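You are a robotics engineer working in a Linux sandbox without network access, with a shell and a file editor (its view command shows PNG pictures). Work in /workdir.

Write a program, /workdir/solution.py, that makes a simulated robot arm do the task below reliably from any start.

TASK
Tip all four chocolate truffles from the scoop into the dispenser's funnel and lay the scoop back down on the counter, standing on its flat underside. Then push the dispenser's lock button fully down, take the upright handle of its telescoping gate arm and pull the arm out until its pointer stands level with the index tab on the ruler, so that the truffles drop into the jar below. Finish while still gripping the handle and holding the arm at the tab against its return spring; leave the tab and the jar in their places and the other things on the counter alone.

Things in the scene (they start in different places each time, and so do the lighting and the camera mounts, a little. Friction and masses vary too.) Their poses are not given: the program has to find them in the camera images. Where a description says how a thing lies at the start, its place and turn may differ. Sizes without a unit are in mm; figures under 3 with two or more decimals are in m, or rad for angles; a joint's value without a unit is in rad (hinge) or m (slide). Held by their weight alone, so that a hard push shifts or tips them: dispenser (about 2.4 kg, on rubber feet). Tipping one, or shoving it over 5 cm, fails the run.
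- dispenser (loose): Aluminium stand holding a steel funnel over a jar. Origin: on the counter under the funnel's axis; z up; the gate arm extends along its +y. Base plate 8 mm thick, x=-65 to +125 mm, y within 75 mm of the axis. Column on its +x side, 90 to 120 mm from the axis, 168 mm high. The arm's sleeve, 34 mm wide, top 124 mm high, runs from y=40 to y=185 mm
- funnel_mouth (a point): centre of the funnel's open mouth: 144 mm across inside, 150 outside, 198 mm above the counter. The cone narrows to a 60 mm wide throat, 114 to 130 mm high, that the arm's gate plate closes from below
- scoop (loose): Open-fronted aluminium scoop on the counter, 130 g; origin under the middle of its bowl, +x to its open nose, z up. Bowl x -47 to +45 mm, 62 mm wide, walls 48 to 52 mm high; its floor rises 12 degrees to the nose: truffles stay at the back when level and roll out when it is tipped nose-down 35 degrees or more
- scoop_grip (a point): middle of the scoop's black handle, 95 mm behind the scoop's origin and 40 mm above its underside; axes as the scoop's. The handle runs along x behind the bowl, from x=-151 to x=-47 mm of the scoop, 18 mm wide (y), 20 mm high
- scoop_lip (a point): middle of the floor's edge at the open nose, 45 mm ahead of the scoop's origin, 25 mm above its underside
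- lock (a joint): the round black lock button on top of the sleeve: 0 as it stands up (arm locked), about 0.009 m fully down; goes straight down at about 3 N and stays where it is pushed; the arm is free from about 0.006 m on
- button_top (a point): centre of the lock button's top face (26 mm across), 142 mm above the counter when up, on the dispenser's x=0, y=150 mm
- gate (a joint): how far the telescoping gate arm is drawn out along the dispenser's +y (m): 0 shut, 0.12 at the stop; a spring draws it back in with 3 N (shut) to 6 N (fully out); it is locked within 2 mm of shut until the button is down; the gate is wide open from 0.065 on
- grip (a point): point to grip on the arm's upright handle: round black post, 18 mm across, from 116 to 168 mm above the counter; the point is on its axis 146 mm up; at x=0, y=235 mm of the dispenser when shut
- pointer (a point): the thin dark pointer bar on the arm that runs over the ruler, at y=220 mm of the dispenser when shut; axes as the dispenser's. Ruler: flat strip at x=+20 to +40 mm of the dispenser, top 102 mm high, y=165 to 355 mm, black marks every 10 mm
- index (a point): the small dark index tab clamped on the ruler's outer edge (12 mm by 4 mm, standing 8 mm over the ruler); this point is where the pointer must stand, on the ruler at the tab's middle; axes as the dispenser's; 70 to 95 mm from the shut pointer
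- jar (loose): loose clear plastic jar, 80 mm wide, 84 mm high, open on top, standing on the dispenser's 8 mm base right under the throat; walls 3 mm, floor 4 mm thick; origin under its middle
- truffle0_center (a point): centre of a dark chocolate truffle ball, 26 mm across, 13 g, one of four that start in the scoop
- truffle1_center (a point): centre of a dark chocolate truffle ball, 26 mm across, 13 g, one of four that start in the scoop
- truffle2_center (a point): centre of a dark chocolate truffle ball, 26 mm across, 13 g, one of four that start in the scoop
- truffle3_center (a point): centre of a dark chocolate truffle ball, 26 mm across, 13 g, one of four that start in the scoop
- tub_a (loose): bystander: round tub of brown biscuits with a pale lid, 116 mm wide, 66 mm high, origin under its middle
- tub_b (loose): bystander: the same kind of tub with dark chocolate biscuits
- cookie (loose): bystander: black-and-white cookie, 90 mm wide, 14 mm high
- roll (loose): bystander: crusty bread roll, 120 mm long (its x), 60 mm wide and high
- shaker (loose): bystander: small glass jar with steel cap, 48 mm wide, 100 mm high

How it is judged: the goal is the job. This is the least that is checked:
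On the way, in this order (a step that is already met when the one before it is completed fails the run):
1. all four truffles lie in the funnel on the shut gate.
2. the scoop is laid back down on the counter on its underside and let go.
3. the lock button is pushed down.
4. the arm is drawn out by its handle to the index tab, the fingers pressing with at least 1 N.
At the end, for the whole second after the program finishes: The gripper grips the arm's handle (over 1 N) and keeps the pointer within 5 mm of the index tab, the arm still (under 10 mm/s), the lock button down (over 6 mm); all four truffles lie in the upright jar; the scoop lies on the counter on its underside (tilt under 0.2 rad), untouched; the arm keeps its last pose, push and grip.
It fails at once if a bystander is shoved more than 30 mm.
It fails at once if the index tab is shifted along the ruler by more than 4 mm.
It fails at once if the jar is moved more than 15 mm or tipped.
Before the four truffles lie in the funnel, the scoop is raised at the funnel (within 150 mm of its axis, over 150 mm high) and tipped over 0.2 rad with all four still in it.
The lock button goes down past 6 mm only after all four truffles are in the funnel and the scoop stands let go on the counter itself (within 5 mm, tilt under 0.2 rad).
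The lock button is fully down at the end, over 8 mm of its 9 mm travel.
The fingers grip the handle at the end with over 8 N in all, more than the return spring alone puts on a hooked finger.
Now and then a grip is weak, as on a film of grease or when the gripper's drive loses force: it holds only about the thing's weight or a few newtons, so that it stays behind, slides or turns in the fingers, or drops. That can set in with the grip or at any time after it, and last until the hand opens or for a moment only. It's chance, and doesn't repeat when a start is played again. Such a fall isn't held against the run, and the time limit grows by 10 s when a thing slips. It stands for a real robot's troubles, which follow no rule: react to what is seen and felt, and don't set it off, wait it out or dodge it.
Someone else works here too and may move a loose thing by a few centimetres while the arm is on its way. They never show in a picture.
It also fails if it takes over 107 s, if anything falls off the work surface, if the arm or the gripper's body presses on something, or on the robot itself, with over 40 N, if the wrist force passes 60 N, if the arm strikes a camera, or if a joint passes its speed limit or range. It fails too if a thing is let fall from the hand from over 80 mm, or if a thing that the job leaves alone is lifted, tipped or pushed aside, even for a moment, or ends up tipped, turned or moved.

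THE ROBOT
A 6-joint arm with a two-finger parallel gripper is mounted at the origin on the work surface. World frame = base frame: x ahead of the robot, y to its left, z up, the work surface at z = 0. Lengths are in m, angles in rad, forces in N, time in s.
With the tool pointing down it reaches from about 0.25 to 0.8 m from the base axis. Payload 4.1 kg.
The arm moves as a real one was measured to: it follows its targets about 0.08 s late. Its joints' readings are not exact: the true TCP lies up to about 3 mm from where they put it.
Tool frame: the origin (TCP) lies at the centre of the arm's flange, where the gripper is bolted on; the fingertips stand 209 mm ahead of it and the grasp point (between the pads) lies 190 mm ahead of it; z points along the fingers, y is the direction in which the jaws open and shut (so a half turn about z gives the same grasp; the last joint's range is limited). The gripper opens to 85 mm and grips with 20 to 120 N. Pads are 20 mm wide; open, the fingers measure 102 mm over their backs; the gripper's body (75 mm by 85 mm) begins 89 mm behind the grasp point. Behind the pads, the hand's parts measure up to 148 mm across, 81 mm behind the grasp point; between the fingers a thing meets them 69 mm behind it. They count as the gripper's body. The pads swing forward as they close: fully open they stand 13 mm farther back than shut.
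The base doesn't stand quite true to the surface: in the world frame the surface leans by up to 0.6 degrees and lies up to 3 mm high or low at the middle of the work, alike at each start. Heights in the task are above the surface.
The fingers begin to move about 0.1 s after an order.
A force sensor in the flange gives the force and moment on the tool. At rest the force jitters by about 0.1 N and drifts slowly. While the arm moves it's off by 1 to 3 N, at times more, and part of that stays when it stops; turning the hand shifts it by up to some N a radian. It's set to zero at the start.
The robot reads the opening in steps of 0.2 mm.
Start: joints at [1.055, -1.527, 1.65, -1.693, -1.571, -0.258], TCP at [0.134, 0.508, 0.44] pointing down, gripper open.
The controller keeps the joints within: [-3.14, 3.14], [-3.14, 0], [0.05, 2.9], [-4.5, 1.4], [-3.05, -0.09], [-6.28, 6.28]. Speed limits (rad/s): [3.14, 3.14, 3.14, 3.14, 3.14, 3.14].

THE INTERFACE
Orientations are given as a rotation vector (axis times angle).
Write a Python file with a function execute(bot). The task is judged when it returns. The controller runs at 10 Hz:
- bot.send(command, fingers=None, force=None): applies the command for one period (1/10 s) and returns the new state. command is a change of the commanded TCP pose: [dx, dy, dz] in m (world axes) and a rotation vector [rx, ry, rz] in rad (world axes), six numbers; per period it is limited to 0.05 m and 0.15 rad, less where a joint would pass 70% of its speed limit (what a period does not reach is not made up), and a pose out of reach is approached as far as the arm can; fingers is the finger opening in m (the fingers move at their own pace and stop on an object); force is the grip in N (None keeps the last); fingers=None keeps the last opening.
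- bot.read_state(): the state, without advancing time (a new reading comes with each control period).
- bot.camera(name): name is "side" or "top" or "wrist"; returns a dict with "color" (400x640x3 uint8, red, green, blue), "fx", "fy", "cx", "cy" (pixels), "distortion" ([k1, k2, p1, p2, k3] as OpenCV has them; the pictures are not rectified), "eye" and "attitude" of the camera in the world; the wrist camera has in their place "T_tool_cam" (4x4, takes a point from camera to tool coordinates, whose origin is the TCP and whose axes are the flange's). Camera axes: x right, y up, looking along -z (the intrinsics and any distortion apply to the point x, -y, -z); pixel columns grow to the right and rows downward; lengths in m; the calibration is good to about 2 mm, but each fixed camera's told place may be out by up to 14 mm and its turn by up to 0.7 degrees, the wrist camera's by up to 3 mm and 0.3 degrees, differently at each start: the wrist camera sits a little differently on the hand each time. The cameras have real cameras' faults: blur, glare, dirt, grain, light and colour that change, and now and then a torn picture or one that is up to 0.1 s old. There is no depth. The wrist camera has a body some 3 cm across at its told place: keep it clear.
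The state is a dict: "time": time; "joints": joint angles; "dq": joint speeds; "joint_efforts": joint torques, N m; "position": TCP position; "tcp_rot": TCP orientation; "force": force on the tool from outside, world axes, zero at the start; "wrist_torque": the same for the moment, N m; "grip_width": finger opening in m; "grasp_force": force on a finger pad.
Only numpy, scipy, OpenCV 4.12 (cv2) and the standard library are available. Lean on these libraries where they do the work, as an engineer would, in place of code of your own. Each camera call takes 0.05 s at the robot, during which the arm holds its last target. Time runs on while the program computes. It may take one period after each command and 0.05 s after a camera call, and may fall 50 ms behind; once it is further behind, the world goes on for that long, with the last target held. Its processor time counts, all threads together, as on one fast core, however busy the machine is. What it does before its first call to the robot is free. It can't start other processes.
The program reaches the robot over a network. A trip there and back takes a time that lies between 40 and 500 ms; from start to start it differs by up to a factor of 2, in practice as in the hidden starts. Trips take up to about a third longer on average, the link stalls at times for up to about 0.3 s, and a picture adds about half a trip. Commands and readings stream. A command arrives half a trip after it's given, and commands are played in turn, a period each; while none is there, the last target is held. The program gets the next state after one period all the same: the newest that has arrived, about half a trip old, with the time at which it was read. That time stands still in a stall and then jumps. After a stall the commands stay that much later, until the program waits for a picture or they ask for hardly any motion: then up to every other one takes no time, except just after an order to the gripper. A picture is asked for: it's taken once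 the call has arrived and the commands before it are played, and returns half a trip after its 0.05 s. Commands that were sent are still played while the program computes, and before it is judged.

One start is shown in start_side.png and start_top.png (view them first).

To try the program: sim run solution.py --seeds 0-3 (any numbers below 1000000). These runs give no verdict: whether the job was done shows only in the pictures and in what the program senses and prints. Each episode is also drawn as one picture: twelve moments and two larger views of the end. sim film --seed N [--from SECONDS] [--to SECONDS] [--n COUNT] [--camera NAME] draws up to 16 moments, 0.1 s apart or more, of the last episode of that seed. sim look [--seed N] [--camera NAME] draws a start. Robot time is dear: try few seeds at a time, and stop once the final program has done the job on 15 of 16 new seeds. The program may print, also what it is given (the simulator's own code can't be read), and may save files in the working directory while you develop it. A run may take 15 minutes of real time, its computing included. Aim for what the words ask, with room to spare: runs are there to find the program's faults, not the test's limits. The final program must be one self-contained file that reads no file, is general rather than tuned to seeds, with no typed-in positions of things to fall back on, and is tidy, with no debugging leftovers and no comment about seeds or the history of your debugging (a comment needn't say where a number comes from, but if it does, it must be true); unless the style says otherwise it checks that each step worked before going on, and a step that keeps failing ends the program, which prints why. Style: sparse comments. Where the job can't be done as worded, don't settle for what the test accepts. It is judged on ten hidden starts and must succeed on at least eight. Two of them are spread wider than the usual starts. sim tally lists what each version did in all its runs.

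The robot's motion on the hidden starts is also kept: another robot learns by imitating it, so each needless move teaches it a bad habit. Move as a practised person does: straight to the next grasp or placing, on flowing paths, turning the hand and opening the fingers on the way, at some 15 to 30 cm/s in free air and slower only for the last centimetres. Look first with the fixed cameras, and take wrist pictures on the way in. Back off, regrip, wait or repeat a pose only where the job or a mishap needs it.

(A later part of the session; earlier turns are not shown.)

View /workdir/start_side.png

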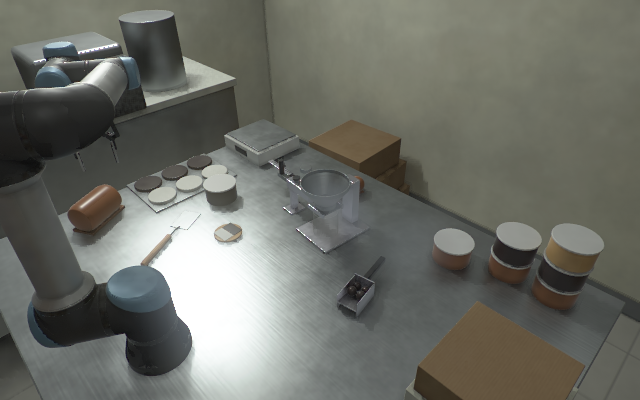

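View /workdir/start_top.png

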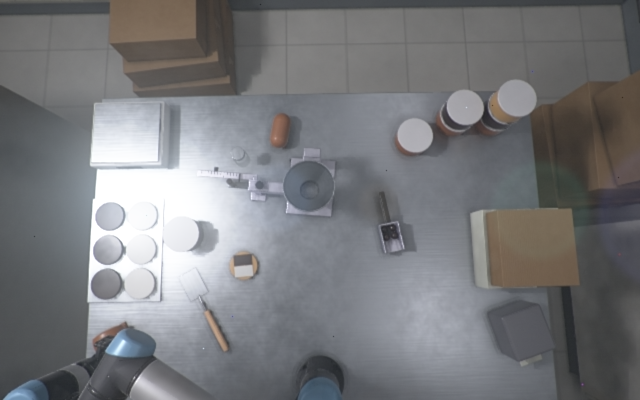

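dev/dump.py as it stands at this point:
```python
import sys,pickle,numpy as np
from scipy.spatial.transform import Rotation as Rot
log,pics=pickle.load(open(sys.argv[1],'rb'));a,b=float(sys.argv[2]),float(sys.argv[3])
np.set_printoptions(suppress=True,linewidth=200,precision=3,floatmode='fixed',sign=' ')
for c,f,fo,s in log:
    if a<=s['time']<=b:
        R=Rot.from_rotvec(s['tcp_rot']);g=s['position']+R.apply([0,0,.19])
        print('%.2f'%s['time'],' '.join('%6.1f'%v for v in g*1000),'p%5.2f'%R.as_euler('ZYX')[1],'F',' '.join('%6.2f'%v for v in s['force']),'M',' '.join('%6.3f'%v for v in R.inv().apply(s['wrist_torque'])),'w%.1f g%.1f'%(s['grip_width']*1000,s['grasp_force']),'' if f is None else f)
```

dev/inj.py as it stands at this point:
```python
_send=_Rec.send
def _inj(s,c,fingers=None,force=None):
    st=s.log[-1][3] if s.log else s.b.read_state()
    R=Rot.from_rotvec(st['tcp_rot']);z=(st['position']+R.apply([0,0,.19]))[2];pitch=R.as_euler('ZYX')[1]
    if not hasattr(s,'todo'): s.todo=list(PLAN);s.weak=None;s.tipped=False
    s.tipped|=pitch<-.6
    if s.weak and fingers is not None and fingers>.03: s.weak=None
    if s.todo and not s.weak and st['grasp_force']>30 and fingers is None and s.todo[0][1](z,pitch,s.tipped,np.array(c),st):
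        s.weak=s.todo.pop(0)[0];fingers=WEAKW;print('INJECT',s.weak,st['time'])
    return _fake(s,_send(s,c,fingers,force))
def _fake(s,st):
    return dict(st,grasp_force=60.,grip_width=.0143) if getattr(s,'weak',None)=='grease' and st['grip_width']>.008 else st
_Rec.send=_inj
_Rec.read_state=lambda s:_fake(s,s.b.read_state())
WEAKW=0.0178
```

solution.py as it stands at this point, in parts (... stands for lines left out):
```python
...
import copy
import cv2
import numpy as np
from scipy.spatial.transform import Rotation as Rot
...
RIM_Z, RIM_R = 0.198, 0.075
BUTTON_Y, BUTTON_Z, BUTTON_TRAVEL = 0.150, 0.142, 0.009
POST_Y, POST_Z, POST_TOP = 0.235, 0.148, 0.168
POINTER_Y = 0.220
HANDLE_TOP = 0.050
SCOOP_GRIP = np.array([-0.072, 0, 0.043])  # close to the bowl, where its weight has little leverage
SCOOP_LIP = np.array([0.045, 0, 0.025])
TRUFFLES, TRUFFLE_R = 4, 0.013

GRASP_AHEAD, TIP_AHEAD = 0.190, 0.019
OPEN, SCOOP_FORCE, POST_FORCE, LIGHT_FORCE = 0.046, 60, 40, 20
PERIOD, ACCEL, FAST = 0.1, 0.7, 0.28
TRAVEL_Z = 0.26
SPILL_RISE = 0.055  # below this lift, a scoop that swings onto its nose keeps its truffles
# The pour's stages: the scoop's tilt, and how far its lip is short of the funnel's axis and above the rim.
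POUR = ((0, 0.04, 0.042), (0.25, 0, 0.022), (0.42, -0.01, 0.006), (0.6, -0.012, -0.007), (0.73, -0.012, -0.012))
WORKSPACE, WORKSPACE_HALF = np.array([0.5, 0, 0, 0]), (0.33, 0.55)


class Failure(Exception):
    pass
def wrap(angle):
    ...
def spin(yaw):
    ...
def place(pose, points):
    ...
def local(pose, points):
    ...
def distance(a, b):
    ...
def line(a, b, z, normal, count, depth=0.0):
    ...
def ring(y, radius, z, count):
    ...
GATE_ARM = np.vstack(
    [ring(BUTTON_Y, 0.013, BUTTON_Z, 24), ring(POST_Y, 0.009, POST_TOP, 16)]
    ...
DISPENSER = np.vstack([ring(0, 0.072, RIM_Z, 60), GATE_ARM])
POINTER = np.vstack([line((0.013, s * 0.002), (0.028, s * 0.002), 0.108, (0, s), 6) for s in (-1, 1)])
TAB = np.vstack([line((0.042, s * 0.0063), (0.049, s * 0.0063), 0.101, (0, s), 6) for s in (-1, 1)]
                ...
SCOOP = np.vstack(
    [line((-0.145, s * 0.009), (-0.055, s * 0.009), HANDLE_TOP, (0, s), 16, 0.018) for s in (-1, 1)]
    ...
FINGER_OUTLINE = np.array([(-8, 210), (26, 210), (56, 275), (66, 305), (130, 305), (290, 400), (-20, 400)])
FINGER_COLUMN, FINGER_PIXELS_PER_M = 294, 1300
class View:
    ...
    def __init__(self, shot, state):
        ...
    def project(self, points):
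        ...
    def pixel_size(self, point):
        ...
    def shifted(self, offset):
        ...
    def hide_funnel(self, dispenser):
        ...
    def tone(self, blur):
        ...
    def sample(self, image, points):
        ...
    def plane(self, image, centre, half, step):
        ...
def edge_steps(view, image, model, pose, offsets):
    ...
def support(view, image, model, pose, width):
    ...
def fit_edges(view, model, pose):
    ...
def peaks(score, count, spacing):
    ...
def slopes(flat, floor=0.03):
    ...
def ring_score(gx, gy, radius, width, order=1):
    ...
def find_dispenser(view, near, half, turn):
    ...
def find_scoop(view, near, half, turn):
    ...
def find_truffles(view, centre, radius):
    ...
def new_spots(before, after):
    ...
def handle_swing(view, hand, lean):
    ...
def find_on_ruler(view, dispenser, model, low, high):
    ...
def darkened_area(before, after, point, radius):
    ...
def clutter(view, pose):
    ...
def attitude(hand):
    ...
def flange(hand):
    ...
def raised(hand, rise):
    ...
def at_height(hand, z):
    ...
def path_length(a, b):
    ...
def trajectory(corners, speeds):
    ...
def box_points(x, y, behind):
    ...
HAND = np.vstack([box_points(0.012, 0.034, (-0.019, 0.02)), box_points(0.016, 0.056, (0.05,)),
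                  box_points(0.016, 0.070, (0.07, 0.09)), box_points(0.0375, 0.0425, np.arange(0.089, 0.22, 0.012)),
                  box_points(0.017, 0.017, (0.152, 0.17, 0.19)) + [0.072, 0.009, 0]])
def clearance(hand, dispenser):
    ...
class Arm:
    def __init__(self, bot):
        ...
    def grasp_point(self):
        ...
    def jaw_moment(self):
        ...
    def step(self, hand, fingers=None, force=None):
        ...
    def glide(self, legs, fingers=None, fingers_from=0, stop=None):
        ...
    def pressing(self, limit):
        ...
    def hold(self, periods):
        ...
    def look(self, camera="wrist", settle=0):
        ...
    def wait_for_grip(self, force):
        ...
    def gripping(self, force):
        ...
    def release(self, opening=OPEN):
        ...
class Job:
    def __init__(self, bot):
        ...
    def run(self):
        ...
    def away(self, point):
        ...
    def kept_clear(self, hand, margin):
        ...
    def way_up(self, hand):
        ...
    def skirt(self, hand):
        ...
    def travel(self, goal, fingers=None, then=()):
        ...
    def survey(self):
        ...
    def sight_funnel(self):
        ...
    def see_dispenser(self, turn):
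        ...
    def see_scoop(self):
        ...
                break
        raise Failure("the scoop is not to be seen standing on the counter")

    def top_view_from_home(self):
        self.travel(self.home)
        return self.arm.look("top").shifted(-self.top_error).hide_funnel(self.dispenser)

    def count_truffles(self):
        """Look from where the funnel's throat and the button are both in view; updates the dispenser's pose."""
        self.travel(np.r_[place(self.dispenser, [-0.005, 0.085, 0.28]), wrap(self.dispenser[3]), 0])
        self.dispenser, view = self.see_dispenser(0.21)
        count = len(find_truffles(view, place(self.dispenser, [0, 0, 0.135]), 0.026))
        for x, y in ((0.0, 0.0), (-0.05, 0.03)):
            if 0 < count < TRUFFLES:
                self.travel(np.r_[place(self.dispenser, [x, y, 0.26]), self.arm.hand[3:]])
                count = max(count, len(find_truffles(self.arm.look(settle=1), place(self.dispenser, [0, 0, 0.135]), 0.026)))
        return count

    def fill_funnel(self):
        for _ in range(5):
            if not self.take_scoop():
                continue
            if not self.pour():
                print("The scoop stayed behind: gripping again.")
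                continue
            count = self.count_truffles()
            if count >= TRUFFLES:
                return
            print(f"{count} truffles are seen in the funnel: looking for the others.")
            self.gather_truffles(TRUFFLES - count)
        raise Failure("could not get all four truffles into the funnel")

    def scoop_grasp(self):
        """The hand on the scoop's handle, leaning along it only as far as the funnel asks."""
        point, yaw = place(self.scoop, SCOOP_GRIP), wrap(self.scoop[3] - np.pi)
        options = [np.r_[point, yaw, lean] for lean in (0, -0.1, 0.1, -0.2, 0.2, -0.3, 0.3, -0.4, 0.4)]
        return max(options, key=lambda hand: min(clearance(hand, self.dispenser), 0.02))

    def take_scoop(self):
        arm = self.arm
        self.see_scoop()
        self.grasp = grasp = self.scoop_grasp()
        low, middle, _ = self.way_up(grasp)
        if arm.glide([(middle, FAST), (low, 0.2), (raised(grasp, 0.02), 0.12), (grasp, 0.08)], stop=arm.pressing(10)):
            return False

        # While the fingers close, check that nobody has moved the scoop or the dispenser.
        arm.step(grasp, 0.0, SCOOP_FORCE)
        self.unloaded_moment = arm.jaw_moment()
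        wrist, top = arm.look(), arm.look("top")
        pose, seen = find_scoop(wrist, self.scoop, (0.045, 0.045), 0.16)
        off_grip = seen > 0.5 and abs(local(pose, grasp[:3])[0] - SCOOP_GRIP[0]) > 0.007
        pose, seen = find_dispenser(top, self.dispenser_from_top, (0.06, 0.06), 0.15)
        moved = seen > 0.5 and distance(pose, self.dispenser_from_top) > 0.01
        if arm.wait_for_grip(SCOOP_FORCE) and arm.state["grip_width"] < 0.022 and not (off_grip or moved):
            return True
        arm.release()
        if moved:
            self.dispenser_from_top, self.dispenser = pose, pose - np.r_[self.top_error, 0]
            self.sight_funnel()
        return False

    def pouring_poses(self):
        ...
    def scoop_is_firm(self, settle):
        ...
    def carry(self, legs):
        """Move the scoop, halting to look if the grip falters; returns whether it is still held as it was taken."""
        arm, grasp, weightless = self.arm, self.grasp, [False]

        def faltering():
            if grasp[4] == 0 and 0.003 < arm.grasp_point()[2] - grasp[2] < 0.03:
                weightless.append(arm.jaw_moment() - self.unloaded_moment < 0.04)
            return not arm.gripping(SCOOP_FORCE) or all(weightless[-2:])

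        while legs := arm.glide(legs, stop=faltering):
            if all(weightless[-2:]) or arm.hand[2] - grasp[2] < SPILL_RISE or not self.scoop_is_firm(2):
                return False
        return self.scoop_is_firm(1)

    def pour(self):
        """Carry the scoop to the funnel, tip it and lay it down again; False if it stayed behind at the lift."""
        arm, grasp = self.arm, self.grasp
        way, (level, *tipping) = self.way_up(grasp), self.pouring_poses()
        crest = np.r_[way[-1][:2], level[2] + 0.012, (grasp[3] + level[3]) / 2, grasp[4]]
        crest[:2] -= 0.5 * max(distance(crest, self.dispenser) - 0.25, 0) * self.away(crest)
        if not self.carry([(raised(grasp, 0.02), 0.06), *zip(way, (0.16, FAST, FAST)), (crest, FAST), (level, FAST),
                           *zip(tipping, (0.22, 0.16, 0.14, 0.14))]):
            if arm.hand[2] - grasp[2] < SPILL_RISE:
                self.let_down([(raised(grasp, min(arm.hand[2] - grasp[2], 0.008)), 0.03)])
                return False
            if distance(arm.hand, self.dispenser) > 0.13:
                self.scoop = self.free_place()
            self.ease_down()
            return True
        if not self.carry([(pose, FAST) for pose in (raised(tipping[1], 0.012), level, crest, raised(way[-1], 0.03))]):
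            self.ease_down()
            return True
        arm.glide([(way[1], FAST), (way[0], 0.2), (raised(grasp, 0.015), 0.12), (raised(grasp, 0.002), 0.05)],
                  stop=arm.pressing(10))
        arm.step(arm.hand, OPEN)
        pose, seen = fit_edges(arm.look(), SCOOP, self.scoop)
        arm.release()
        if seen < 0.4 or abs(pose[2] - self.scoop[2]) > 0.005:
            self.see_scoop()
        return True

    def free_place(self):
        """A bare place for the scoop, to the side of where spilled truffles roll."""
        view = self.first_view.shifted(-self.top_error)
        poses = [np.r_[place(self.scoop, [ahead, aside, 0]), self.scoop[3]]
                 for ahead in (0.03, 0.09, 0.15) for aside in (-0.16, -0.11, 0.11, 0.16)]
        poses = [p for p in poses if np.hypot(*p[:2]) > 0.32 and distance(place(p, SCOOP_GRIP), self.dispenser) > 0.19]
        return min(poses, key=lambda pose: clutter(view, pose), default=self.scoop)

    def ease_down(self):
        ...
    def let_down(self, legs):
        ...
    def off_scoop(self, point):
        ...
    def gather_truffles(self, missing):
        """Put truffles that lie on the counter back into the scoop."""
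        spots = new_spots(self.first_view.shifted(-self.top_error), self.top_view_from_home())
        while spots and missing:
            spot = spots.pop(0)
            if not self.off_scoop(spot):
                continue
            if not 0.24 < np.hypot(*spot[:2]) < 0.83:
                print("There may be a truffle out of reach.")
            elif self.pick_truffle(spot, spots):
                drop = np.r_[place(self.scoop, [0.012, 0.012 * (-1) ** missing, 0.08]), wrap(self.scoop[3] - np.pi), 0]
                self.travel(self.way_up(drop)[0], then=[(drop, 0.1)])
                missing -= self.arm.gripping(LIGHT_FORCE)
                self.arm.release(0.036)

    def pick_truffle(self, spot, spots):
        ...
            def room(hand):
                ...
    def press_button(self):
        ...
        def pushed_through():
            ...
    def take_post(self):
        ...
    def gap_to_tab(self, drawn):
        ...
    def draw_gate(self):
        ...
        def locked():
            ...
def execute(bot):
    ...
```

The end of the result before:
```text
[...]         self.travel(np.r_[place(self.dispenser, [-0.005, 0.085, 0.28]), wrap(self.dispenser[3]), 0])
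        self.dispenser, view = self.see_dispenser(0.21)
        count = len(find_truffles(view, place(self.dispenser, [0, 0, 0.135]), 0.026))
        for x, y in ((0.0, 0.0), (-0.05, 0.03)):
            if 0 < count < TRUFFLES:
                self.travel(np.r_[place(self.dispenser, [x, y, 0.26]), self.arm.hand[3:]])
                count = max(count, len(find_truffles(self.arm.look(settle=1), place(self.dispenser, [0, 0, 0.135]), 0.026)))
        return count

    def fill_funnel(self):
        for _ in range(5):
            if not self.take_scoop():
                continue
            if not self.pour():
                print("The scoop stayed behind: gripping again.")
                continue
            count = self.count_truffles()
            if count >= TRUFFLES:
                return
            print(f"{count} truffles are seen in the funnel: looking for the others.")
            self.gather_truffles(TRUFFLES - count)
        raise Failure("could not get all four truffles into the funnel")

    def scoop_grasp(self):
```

```bash
cd /workdir; python3 - <<'E'
s=open('solution.py').read()
a=s.index("    def count_truffles");b=s.index("    def scoop_grasp")
s=s[:a]+'''    def count_truffles(self):
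        """Count them in the funnel, from a second side if some seem missing; updates the dispenser's pose."""
        count = 0
        for x, y in ((-0.005, 0.085), (0.0, 0.02), (-0.04, 0.05)):
            self.travel(np.r_[place(self.dispenser, [x, y, 0.28]), wrap(self.dispenser[3]), 0])
            self.dispenser, view = self.see_dispenser(0.21)
            count = max(count, len(find_truffles(view, place(self.dispenser, [0, 0, 0.135]), 0.026)))
            if not 0 < count < TRUFFLES:
                break
        return count

    def fill_funnel(self):
        for _ in range(5):
            if not self.take_scoop():
                continue
            outcome = self.pour()
            if outcome == "stayed behind":
                print("The scoop stayed behind: gripping again.")
                continue
            count = self.count_truffles()
            if count >= TRUFFLES:
                return
            print(f"{count} truffles are seen in the funnel: looking for the others.")
            if not self.gather_truffles(TRUFFLES - count) and outcome == "emptied":
                raise Failure("truffles are missing from the funnel and none can be picked off the counter")
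        raise Failure("could not get all four truffles into the funnel")

'''+s[b:]
a=s.index("    def pour(self)");b=s.index("    def free_place")
p=s[a:b].replace('; False if it stayed behind at the lift.','; returns how that went.').replace("return False",'return "stayed behind"').replace("return True",'return "slipped"',1).replace("return True",'return "emptied"')
s=s[:a]+p+s[b:]
s=s.replace('''back into the scoop."""
        spots = new_spots(self.first_view.shifted(-self.top_error), self.top_view_from_home())
        while spots and missing:''','''back into the scoop; returns how many."""
        found, spots = 0, new_spots(self.first_view.shifted(-self.top_error), self.top_view_from_home())
        while spots and found < missing:''').replace("(-1) ** missing","(-1) ** found").replace('''                missing -= self.arm.gripping(LIGHT_FORCE)
                self.arm.release(0.036)
''','''                found += self.arm.gripping(LIGHT_FORCE)
                self.arm.release(0.036)
        return found
''')
open('solution.py','w').write(s)
s=open('dev/inj.py').read()
s=s.replace("    if s.todo and not s.weak and st","    if s.todo and s.todo[0][1] is None:\n        if fingers==0.0: s.weak=s.todo.pop(0)[0];fingers=WEAKW;print('INJECT at close')\n    elif s.todo and not s.weak and st").replace("and st['grip_width']>.008 else","and .008<st['grip_width']<.019 else")
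open('dev/inj.py','w').write(s)
E
mk(){ cat solution.py dev/wrap.py dev/inj.py > dev/inj_$1.py; echo "PLAN=$2" >> dev/inj_$1.py; }
mk A "[('drive',lambda z,p,t,c,s:z>.07)]"
mk B "[('grease',None),('grease',lambda z,p,t,c,s:t and p>-.1 and z>.2)]"
sim run dev/inj_A.py --seeds 30; sim run dev/inj_B.py --seeds 34;  sim tally | tail -3
```

```text
seed 30: ran (70.84 s, 0.12 s of it while the program computed)
  peaks (forces smoothed over 0.04 s; joint_speed as a share of its limit): {'wrist_N': 15.21, 'joint_speed': 0.43}
  printed:
    INJECT drive 7.3417
    The scoop has slipped in the fingers: laying it down.
    0 truffles are seen in the funnel: looking for the others.
    Done: the truffles are in the jar and the pointer is 0.8 mm from the tab.
    LOG /workdir/data/run_160410_822.pkl
seed 30 drawn, picture: /workdir/pics/film_41_30.png
1 run
seed 34: ran (34.31 s, 0.13 s of it while the program computed)
  peaks (forces smoothed over 0.04 s; joint_speed as a share of its limit): {'wrist_N': 16.56, 'joint_speed': 0.42}
  printed:
    INJECT at close
    The scoop stayed behind: gripping again.
    INJECT grease 16.3917
    The scoop has slipped in the fingers: laying it down.
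    Done: the truffles are in the jar and the pointer is 0.2 mm from the tab.
    LOG /workdir/data/run_160896_195.pkl
seed 34 drawn, picture: /workdir/pics/film_42_34.png
1 run
version 16, dev/inj_A.py: 1 runs, on seeds 30; peak wrist force 15 N, highest fall 134 mm, largest shift of a thing to be left alone 1 mm
version 17, dev/inj_B.py: 1 runs, on seeds 34; peak wrist force 17 N, highest fall 84 mm, largest shift of a thing to be left alone 1 mm
The program as it stands hasn't run.
```

View /workdir/pics/film_41_30.png

```bash
cd /workdir; python3 dev/dump.py data/run_160896_195.pkl 6.8 9; sed -n '/^class Arm/,/^class Job/p;/    def press_button/,$p' solution.py; awk 'length>120' solution.py; wc -l solution.py
```

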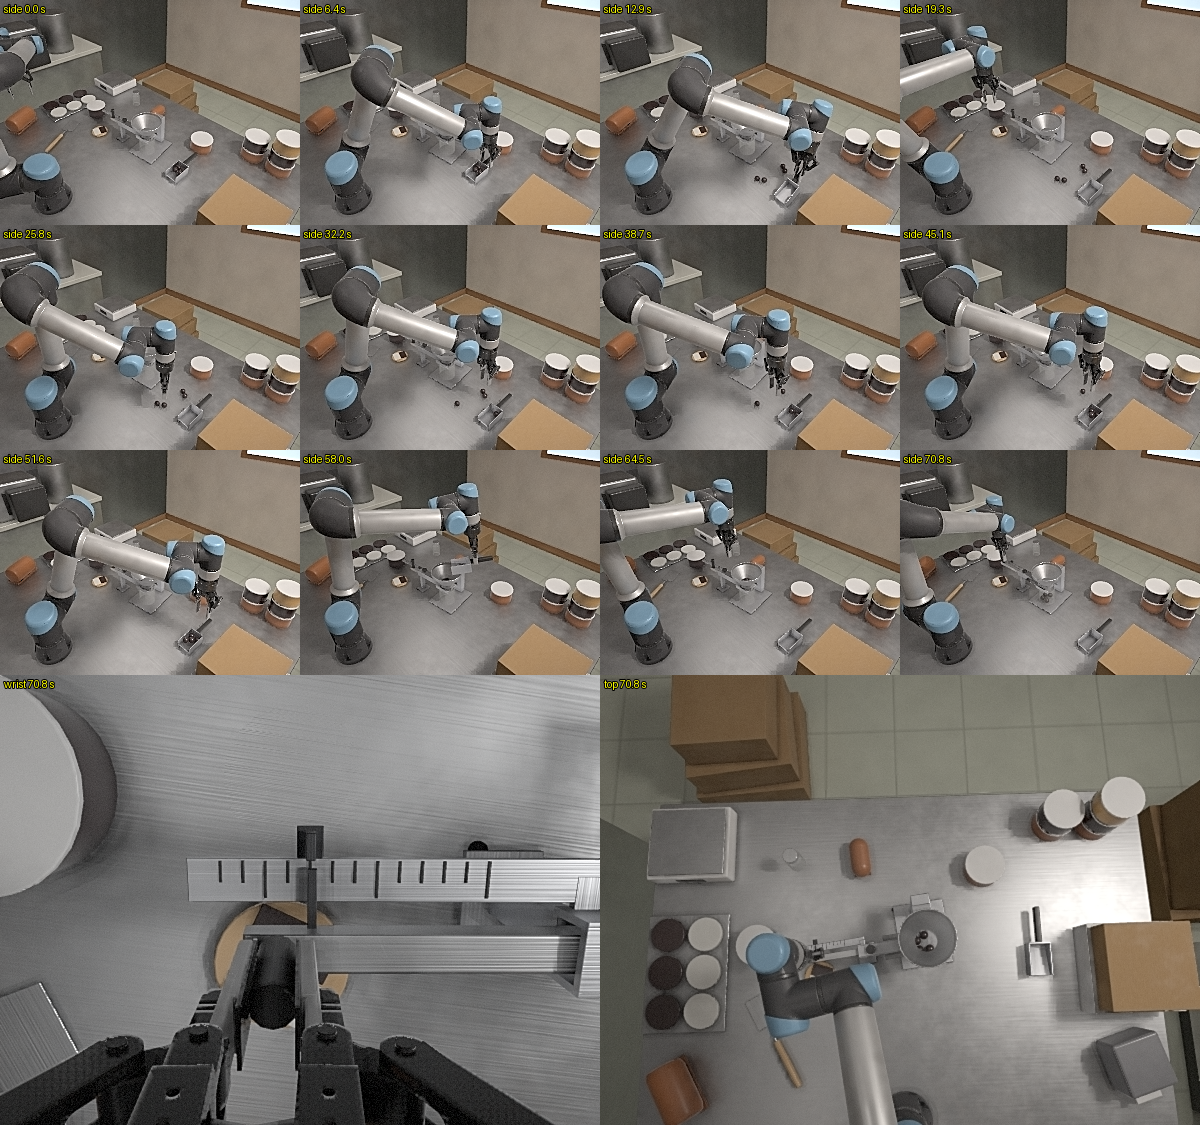

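```text
7.04  508.5 -226.9   43.8 p-0.00 F   0.90   1.49   0.85 M -0.014  0.024  0.008 w17.8 g3.9 
7.14  508.4 -226.8   44.1 p 0.00 F   0.61   1.40  -1.74 M  0.049 -0.030  0.002 w17.8 g3.7 
7.23  508.3 -226.7   46.9 p 0.00 F  -0.12   1.40  -2.07 M  0.027 -0.010 -0.009 w17.8 g2.4 
7.34  508.4 -226.8   52.8 p 0.00 F   0.21   1.43  -2.08 M  0.026 -0.004 -0.001 w17.8 g2.4 
7.44  508.3 -226.7   59.7 p 0.00 F   0.43   1.42  -2.70 M  0.027 -0.039  0.007 w17.8 g2.4 
7.54  508.6 -226.9   69.5 p-0.00 F   0.05   1.35   0.90 M  0.010  0.049  0.002 w17.8 g2.4 
7.64  508.6 -226.9   71.7 p-0.00 F   0.68   1.30  -0.92 M -0.009  0.070 -0.008 w17.8 g2.5 
7.74  508.5 -226.9   70.1 p-0.00 F   0.27   1.38  -0.50 M  0.029  0.042  0.005 w17.8 g2.5 
7.85  508.5 -226.8   67.3 p-0.00 F   0.90   1.65  -0.87 M  0.036  0.022 -0.013 w17.8 g2.5 
7.95  508.5 -226.8   64.5 p 0.00 F   0.69   1.87  -0.52 M  0.048  0.037 -0.013 w17.8 g2.5 
8.04  508.5 -226.8   62.0 p 0.00 F   1.23   1.15  -0.62 M  0.041  0.034  0.002 w17.8 g2.5 
8.14  508.5 -226.8   59.2 p 0.00 F   0.98   1.02  -0.32 M  0.037  0.029  0.003 w17.8 g2.5 
8.24  508.5 -226.8   56.4 p 0.00 F   0.25   1.08  -0.42 M  0.059  0.038  0.003 w17.8 g2.5 
8.34  508.5 -226.8   53.8 p 0.00 F   0.96   1.73  -1.05 M  0.047  0.008  0.008 w17.8 g2.5 0.046
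8.44  508.4 -226.8   52.0 p 0.00 F   0.47   1.58  -0.52 M  0.031  0.014 -0.004 w17.8 g2.6 
8.54  508.5 -226.8   51.7 p 0.00 F   0.56   1.38   0.00 M -0.004  0.004  0.003 w25.0 g0.0 
8.64  508.5 -226.8   51.7 p 0.00 F   0.57   1.51  -0.23 M  0.003 -0.014 -0.005 w39.9 g0.0 
8.74  508.5 -226.8   51.7 p 0.00 F   0.64   1.73  -0.08 M  0.001 -0.005 -0.014 w45.9 g0.0 0.046
8.84  508.4 -226.8   52.0 p 0.00 F   0.44   1.47  -0.61 M  0.004 -0.008 -0.002 w45.9 g0.0 
8.94  508.4 -226.8   54.8 p 0.00 F   0.34   1.04  -0.92 M  0.004 -0.010 -0.016 w45.9 g0.0 
class Arm:
    def __init__(self, bot):
        self.bot, self.state = bot, bot.read_state()
        self.tcp, self.turn = np.array(self.state["position"]), Rot.from_rotvec(self.state["tcp_rot"])
        self.hand = np.r_[self.grasp_point(), self.turn.as_euler("ZYX")[:2]]

    def grasp_point(self):
        return self.state["position"] + Rot.from_rotvec(self.state["tcp_rot"]).apply([0, 0, GRASP_AHEAD])

    def jaw_moment(self):
        return Rot.from_rotvec(self.state["tcp_rot"]).apply([0, 1, 0]) @ self.state["wrist_torque"]

    def step(self, hand, fingers=None, force=None):
        tcp, turn = flange(hand), attitude(hand)
        command = np.r_[tcp - self.tcp, (turn * self.turn.inv()).as_rotvec()]
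        self.state = self.bot.send(command, fingers=fingers, force=force)
        self.hand, self.tcp, self.turn = np.array(hand), tcp, turn

    def glide(self, legs, fingers=None, fingers_from=0, stop=None):
        """Flow through (pose, speed) legs; returns the legs that are left if `stop` cuts the move short."""
        for hand, leg in trajectory([self.hand] + [pose for pose, _ in legs], [speed for _, speed in legs]):
            self.step(hand, fingers if leg >= fingers_from else None)
            fingers = None if leg >= fingers_from else fingers
            if stop and stop():
                return legs[leg:]
        return []

    def pressing(self, limit):
        """A test for whether the upward force on the hand has grown by `limit` since now."""
        rest = self.state["force"][2]
        return lambda: self.state["force"][2] - rest > limit

    def hold(self, periods):
        for _ in range(periods):
            self.step(self.hand)

    def look(self, camera="wrist", settle=0):
        self.hold(settle)
        shot = self.bot.camera(camera)
        self.state = self.bot.read_state()
        return View(shot, self.state)

    def wait_for_grip(self, force):
        """Whether the closing fingers come to press on something."""
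        for _ in range(10):
            if self.state["grip_width"] < 0.008 or self.state["grasp_force"] > 0.7 * force:
                break
            self.hold(1)
        return self.gripping(force)

    def gripping(self, force):
        return self.state["grip_width"] > 0.008 and self.state["grasp_force"] > 0.5 * force

    def release(self, opening=OPEN):
        self.step(self.hand, opening)
        for _ in range(8):
            if self.state["grip_width"] > opening - 0.012 and self.state["grasp_force"] < 1:
                break
            self.hold(1)


# ---------------------------------------------------------------- the job

class Job:
    def press_button(self):
        arm = self.arm
        top = np.r_[place(self.dispenser, [0, BUTTON_Y, BUTTON_Z + TIP_AHEAD]), wrap(self.dispenser[3]), 0]
        touching, at_stop, free_z = arm.pressing(2), arm.pressing(7), [top[2] + 0.006]

        def pushed_through():
            """Readings come late, so the push ends a known way after the first touch, before the stop is felt."""
            if not touching():
                free_z.append(min(arm.grasp_point()[2], free_z[0]))
            return at_stop() or arm.hand[2] < free_z[-1] - BUTTON_TRAVEL - 0.003

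        arm.glide([(raised(top, 0.06), FAST), (raised(top, 0.012), 0.18), (raised(top, 0.002), 0.04),
                   (raised(top, -BUTTON_TRAVEL - 0.01), 0.018)], 0.0, stop=pushed_through)
        for _ in range(6):
            arm.hold(2)
            if at_stop() and arm.hand[2] < top[2] - 0.005:
                return
            arm.step(raised(arm.hand, -0.0015))
        raise Failure("the lock button did not reach its stop")

    def take_post(self):
        """Grip the gate arm's handle with one finger behind it; returns a side picture of the empty jar."""
        arm = self.arm
        for _ in range(3):
            grip = np.r_[place(self.dispenser, [0, POST_Y + 0.001, POST_Z]), wrap(self.dispenser[3]), 0]
            above = raised(grip, 0.058)
            legs = [(raised(arm.hand, 0.008), 0.1), (at_height(arm.hand, above[2]), 0.2), (above, FAST), (grip, 0.13)]
            bumped = arm.pressing(12)
            if not arm.glide(legs, OPEN, 1, bumped):
                arm.step(raised(grip, 0.0007), 0.0, POST_FORCE)
                side = arm.look("side")
                if arm.wait_for_grip(POST_FORCE):
                    return side
                arm.release()
            arm.glide([(at_height(arm.hand, above[2]), 0.15)])
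            self.count_truffles()
        raise Failure("could not grip the gate arm's handle")

    def gap_to_tab(self, drawn):
        """How far the pointer, expected `drawn` from shut, still is from the index tab."""
        for _ in range(3):
            view, expected = self.arm.look(), POINTER_Y + drawn
            pointer = find_on_ruler(view, self.dispenser, POINTER, expected - 0.009, expected + 0.009)
            tab = find_on_ruler(view, self.dispenser, TAB, POINTER_Y + 0.058, POINTER_Y + 0.107)
            if pointer and tab:
                return tab - pointer
        raise Failure("the pointer and the index tab are not in view")

    def draw_gate(self):
        arm = self.arm
        empty_jar = self.take_post()
        shut, drawn, rest = arm.hand, 0.0, arm.state["force"]

        def locked():
            return spin(shut[3])[:, 1] @ (rest - arm.state["force"]) > 14

        for _ in range(6):
            if not arm.gripping(POST_FORCE):
                print("The grip on the handle is weak: gripping again.")
                arm.release(0.036)
                arm.step(arm.hand, 0.0, POST_FORCE)
                arm.wait_for_grip(POST_FORCE)
                continue
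            gap = self.gap_to_tab(drawn)
            if abs(gap) < 0.002:
                area = darkened_area(empty_jar, arm.look("side"), place(self.dispenser, [0, 0, 0.025]), 0.07)
                if area > 2 * np.pi * TRUFFLE_R ** 2 and arm.gripping(POST_FORCE):
                    print("Done: the truffles are in the jar and the pointer is %.1f mm from the tab." % abs(gap * 1e3))
                    return
            else:
                drawn += 1.01 * gap  # the fingers give a little under the spring
                if arm.glide([(np.r_[place(shut, [0, drawn, 0]), shut[3:]], 0.2)], stop=locked):
                    raise Failure("the gate arm does not come out")
            arm.hold(1)
        raise Failure("could not confirm the pointer at the tab with the truffles in the jar")


def execute(bot):
    try:
        Job(bot).run()
    except Failure as reason:
        print("Stopped:", reason)
818 solution.py
```

```bash
cd /workdir; python3 - <<'E'
s=open('solution.py').read()
def rep(a,b):
    global s
    assert a in s,a
    s=s.replace(a,b)
rep('''        for _ in range(10):
            if self.state["grip_width"] < 0.008 or self.state["grasp_force"] > 0.7 * force:
                break
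''','''        touches = 0
        for _ in range(10):
            touches += self.state["grasp_force"] > 0.5
            if self.state["grip_width"] < 0.008 or self.state["grasp_force"] > 0.7 * force or touches > 4:
                break
''')
rep("return at_stop() or arm.hand[2] < free_z[-1]","return (at_stop() and arm.hand[2] < free_z[0]) or arm.hand[2] < free_z[-1]")
rep('''                if arm.wait_for_grip(POST_FORCE):
                    return side
''','''                arm.wait_for_grip(POST_FORCE)
                if arm.state["grip_width"] > 0.008:
                    return side
''')
rep('''                arm.release(0.036)
                arm.step(arm.hand, 0.0, POST_FORCE)''','''                arm.release()
                arm.step(arm.hand, 0.0, POST_FORCE)''')
rep('''        for _ in range(6):
            if not arm.gripping(POST''','''        for _ in range(8):
            if not arm.gripping(POST''')
rep("the fingers give a little under the spring","the hand gives a little under the spring")
rep('''print("Done: the truffles are in the jar and the pointer is %.1f mm from the tab." % abs(gap * 1e3))''','''print(f"Done: the truffles are in the jar, the pointer {abs(gap) * 1000:.1f} mm from the tab.")''')
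rep("SPILL_RISE = 0.055  # below this lift, a scoop that swings onto its nose keeps its truffles\n","SPILL_RISE, LOW_RISE = 0.035, 0.06  # lifts from which a slipping scoop may spill, and is too steep to push back down\n")
rep("arm.hand[2] - grasp[2] < SPILL_RISE or not","arm.hand[2] - grasp[2] < LOW_RISE or not")
rep('''            if arm.hand[2] - grasp[2] < SPILL_RISE:
                self.let_down([(raised(grasp, min(arm.hand[2] - grasp[2], 0.008)), 0.03)])
                return "stayed behind"
            if distance(arm.hand, self.dispenser) > 0.13:
                self.scoop = self.free_place()
            self.ease_down()
            return "slipped"
''','''            return self.abandon_pour()
''')
rep('''    def free_place(self):''','''    def abandon_pour(self):
        arm = self.arm
        rise = arm.hand[2] - self.grasp[2]
        if rise < LOW_RISE:
            self.let_down([(raised(self.grasp, min(rise, 0.008)), 0.04)])
            if rise < SPILL_RISE:
                return "stayed behind"
            self.see_scoop()
        else:
            if distance(arm.hand, self.dispenser) > 0.13:
                self.scoop = self.free_place()
            self.ease_down()
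        return "slipped"

    def free_place(self):''')
rep("[(raised(grasp, 0.02), 0.06), *zip(way, (0.16, FAST, FAST))","[(raised(grasp, 0.025), 0.06), *zip(way, (0.16, FAST, FAST))")
open('solution.py','w').write(s)
E
awk 'length>120' solution.py; OMP_NUM_THREADS=1 python3 dev/mock.py 2 | head -3; sim run solution.py --seeds 200-207 | grep -v drawn; sim tally | tail -2
```

```text
hand scoop pour dq err lim cmd lean t
 [ 0.02   0.012  0.01   0.907  0.     0.377  0.629 -0.1   15.7  ] 
 [ 0.05   0.013  0.01   1.622  0.     0.941  0.777  0.    19.8  ]
seed 200: ran (24.32 s, 0.13 s of it while the program computed)
  peaks (forces smoothed over 0.04 s; joint_speed as a share of its limit): {'wrist_N': 22.92, 'joint_speed': 0.47}
  printed:
    Done: the truffles are in the jar, the pointer 0.3 mm from the tab.
seed 201: ran (27.88 s, 0.14 s of it while the program computed)
  peaks (forces smoothed over 0.04 s; joint_speed as a share of its limit): {'wrist_N': 16.08, 'joint_speed': 0.43}
  printed:
    The scoop stayed behind: gripping again.
    Done: the truffles are in the jar, the pointer 0.5 mm from the tab.
seed 202: ran (24.34 s, 0.13 s of it while the program computed)
  peaks (forces smoothed over 0.04 s; joint_speed as a share of its limit): {'wrist_N': 14.46, 'joint_speed': 0.42}
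  printed:
    Done: the truffles are in the jar, the pointer 0.1 mm from the tab.
seed 203: ran (27.7 s, 0.13 s of it while the program computed)
  peaks (forces smoothed over 0.04 s; joint_speed as a share of its limit): {'wrist_N': 20.88, 'joint_speed': 0.42}
  printed:
    The scoop stayed behind: gripping again.
    Done: the truffles are in the jar, the pointer 0.3 mm from the tab.
seed 204: ran (26.37 s, 0.16 s of it while the program computed)
  peaks (forces smoothed over 0.04 s; joint_speed as a share of its limit): {'wrist_N': 12.83, 'joint_speed': 0.3}
  printed:
    Done: the truffles are in the jar, the pointer 1.7 mm from the tab.
seed 205: ran (24.99 s, 0.13 s of it while the program computed)
  peaks (forces smoothed over 0.04 s; joint_speed as a share of its limit): {'wrist_N': 10.99, 'joint_speed': 0.4}
  printed:
    Done: the truffles are in the jar, the pointer 0.2 mm from the tab.
seed 206: ran (25.02 s, 0.13 s of it while the program computed)
  peaks (forces smoothed over 0.04 s; joint_speed as a share of its limit): {'wrist_N': 19.53, 'joint_speed': 0.41}
  printed:
    Done: the truffles are in the jar, the pointer 0.8 mm from the tab.
seed 207: ran (27.54 s, 0.13 s of it while the program computed)
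  peaks (forces smoothed over 0.04 s; joint_speed as a share of its limit): {'wrist_N': 12.14, 'joint_speed': 0.44}
  printed:
    Stopped: could not confirm the pointer at the tab with the truffles in the jar
8 run
version 17, dev/inj_B.py: 1 runs, on seeds 34; peak wrist force 17 N, highest fall 84 mm, largest shift of a thing to be left alone 1 mm
version 18, solution.py as it stands: 8 runs, on seeds 200-207; peak wrist force 23 N, highest fall 95 mm, largest shift of a thing to be left alone 2 mm
```

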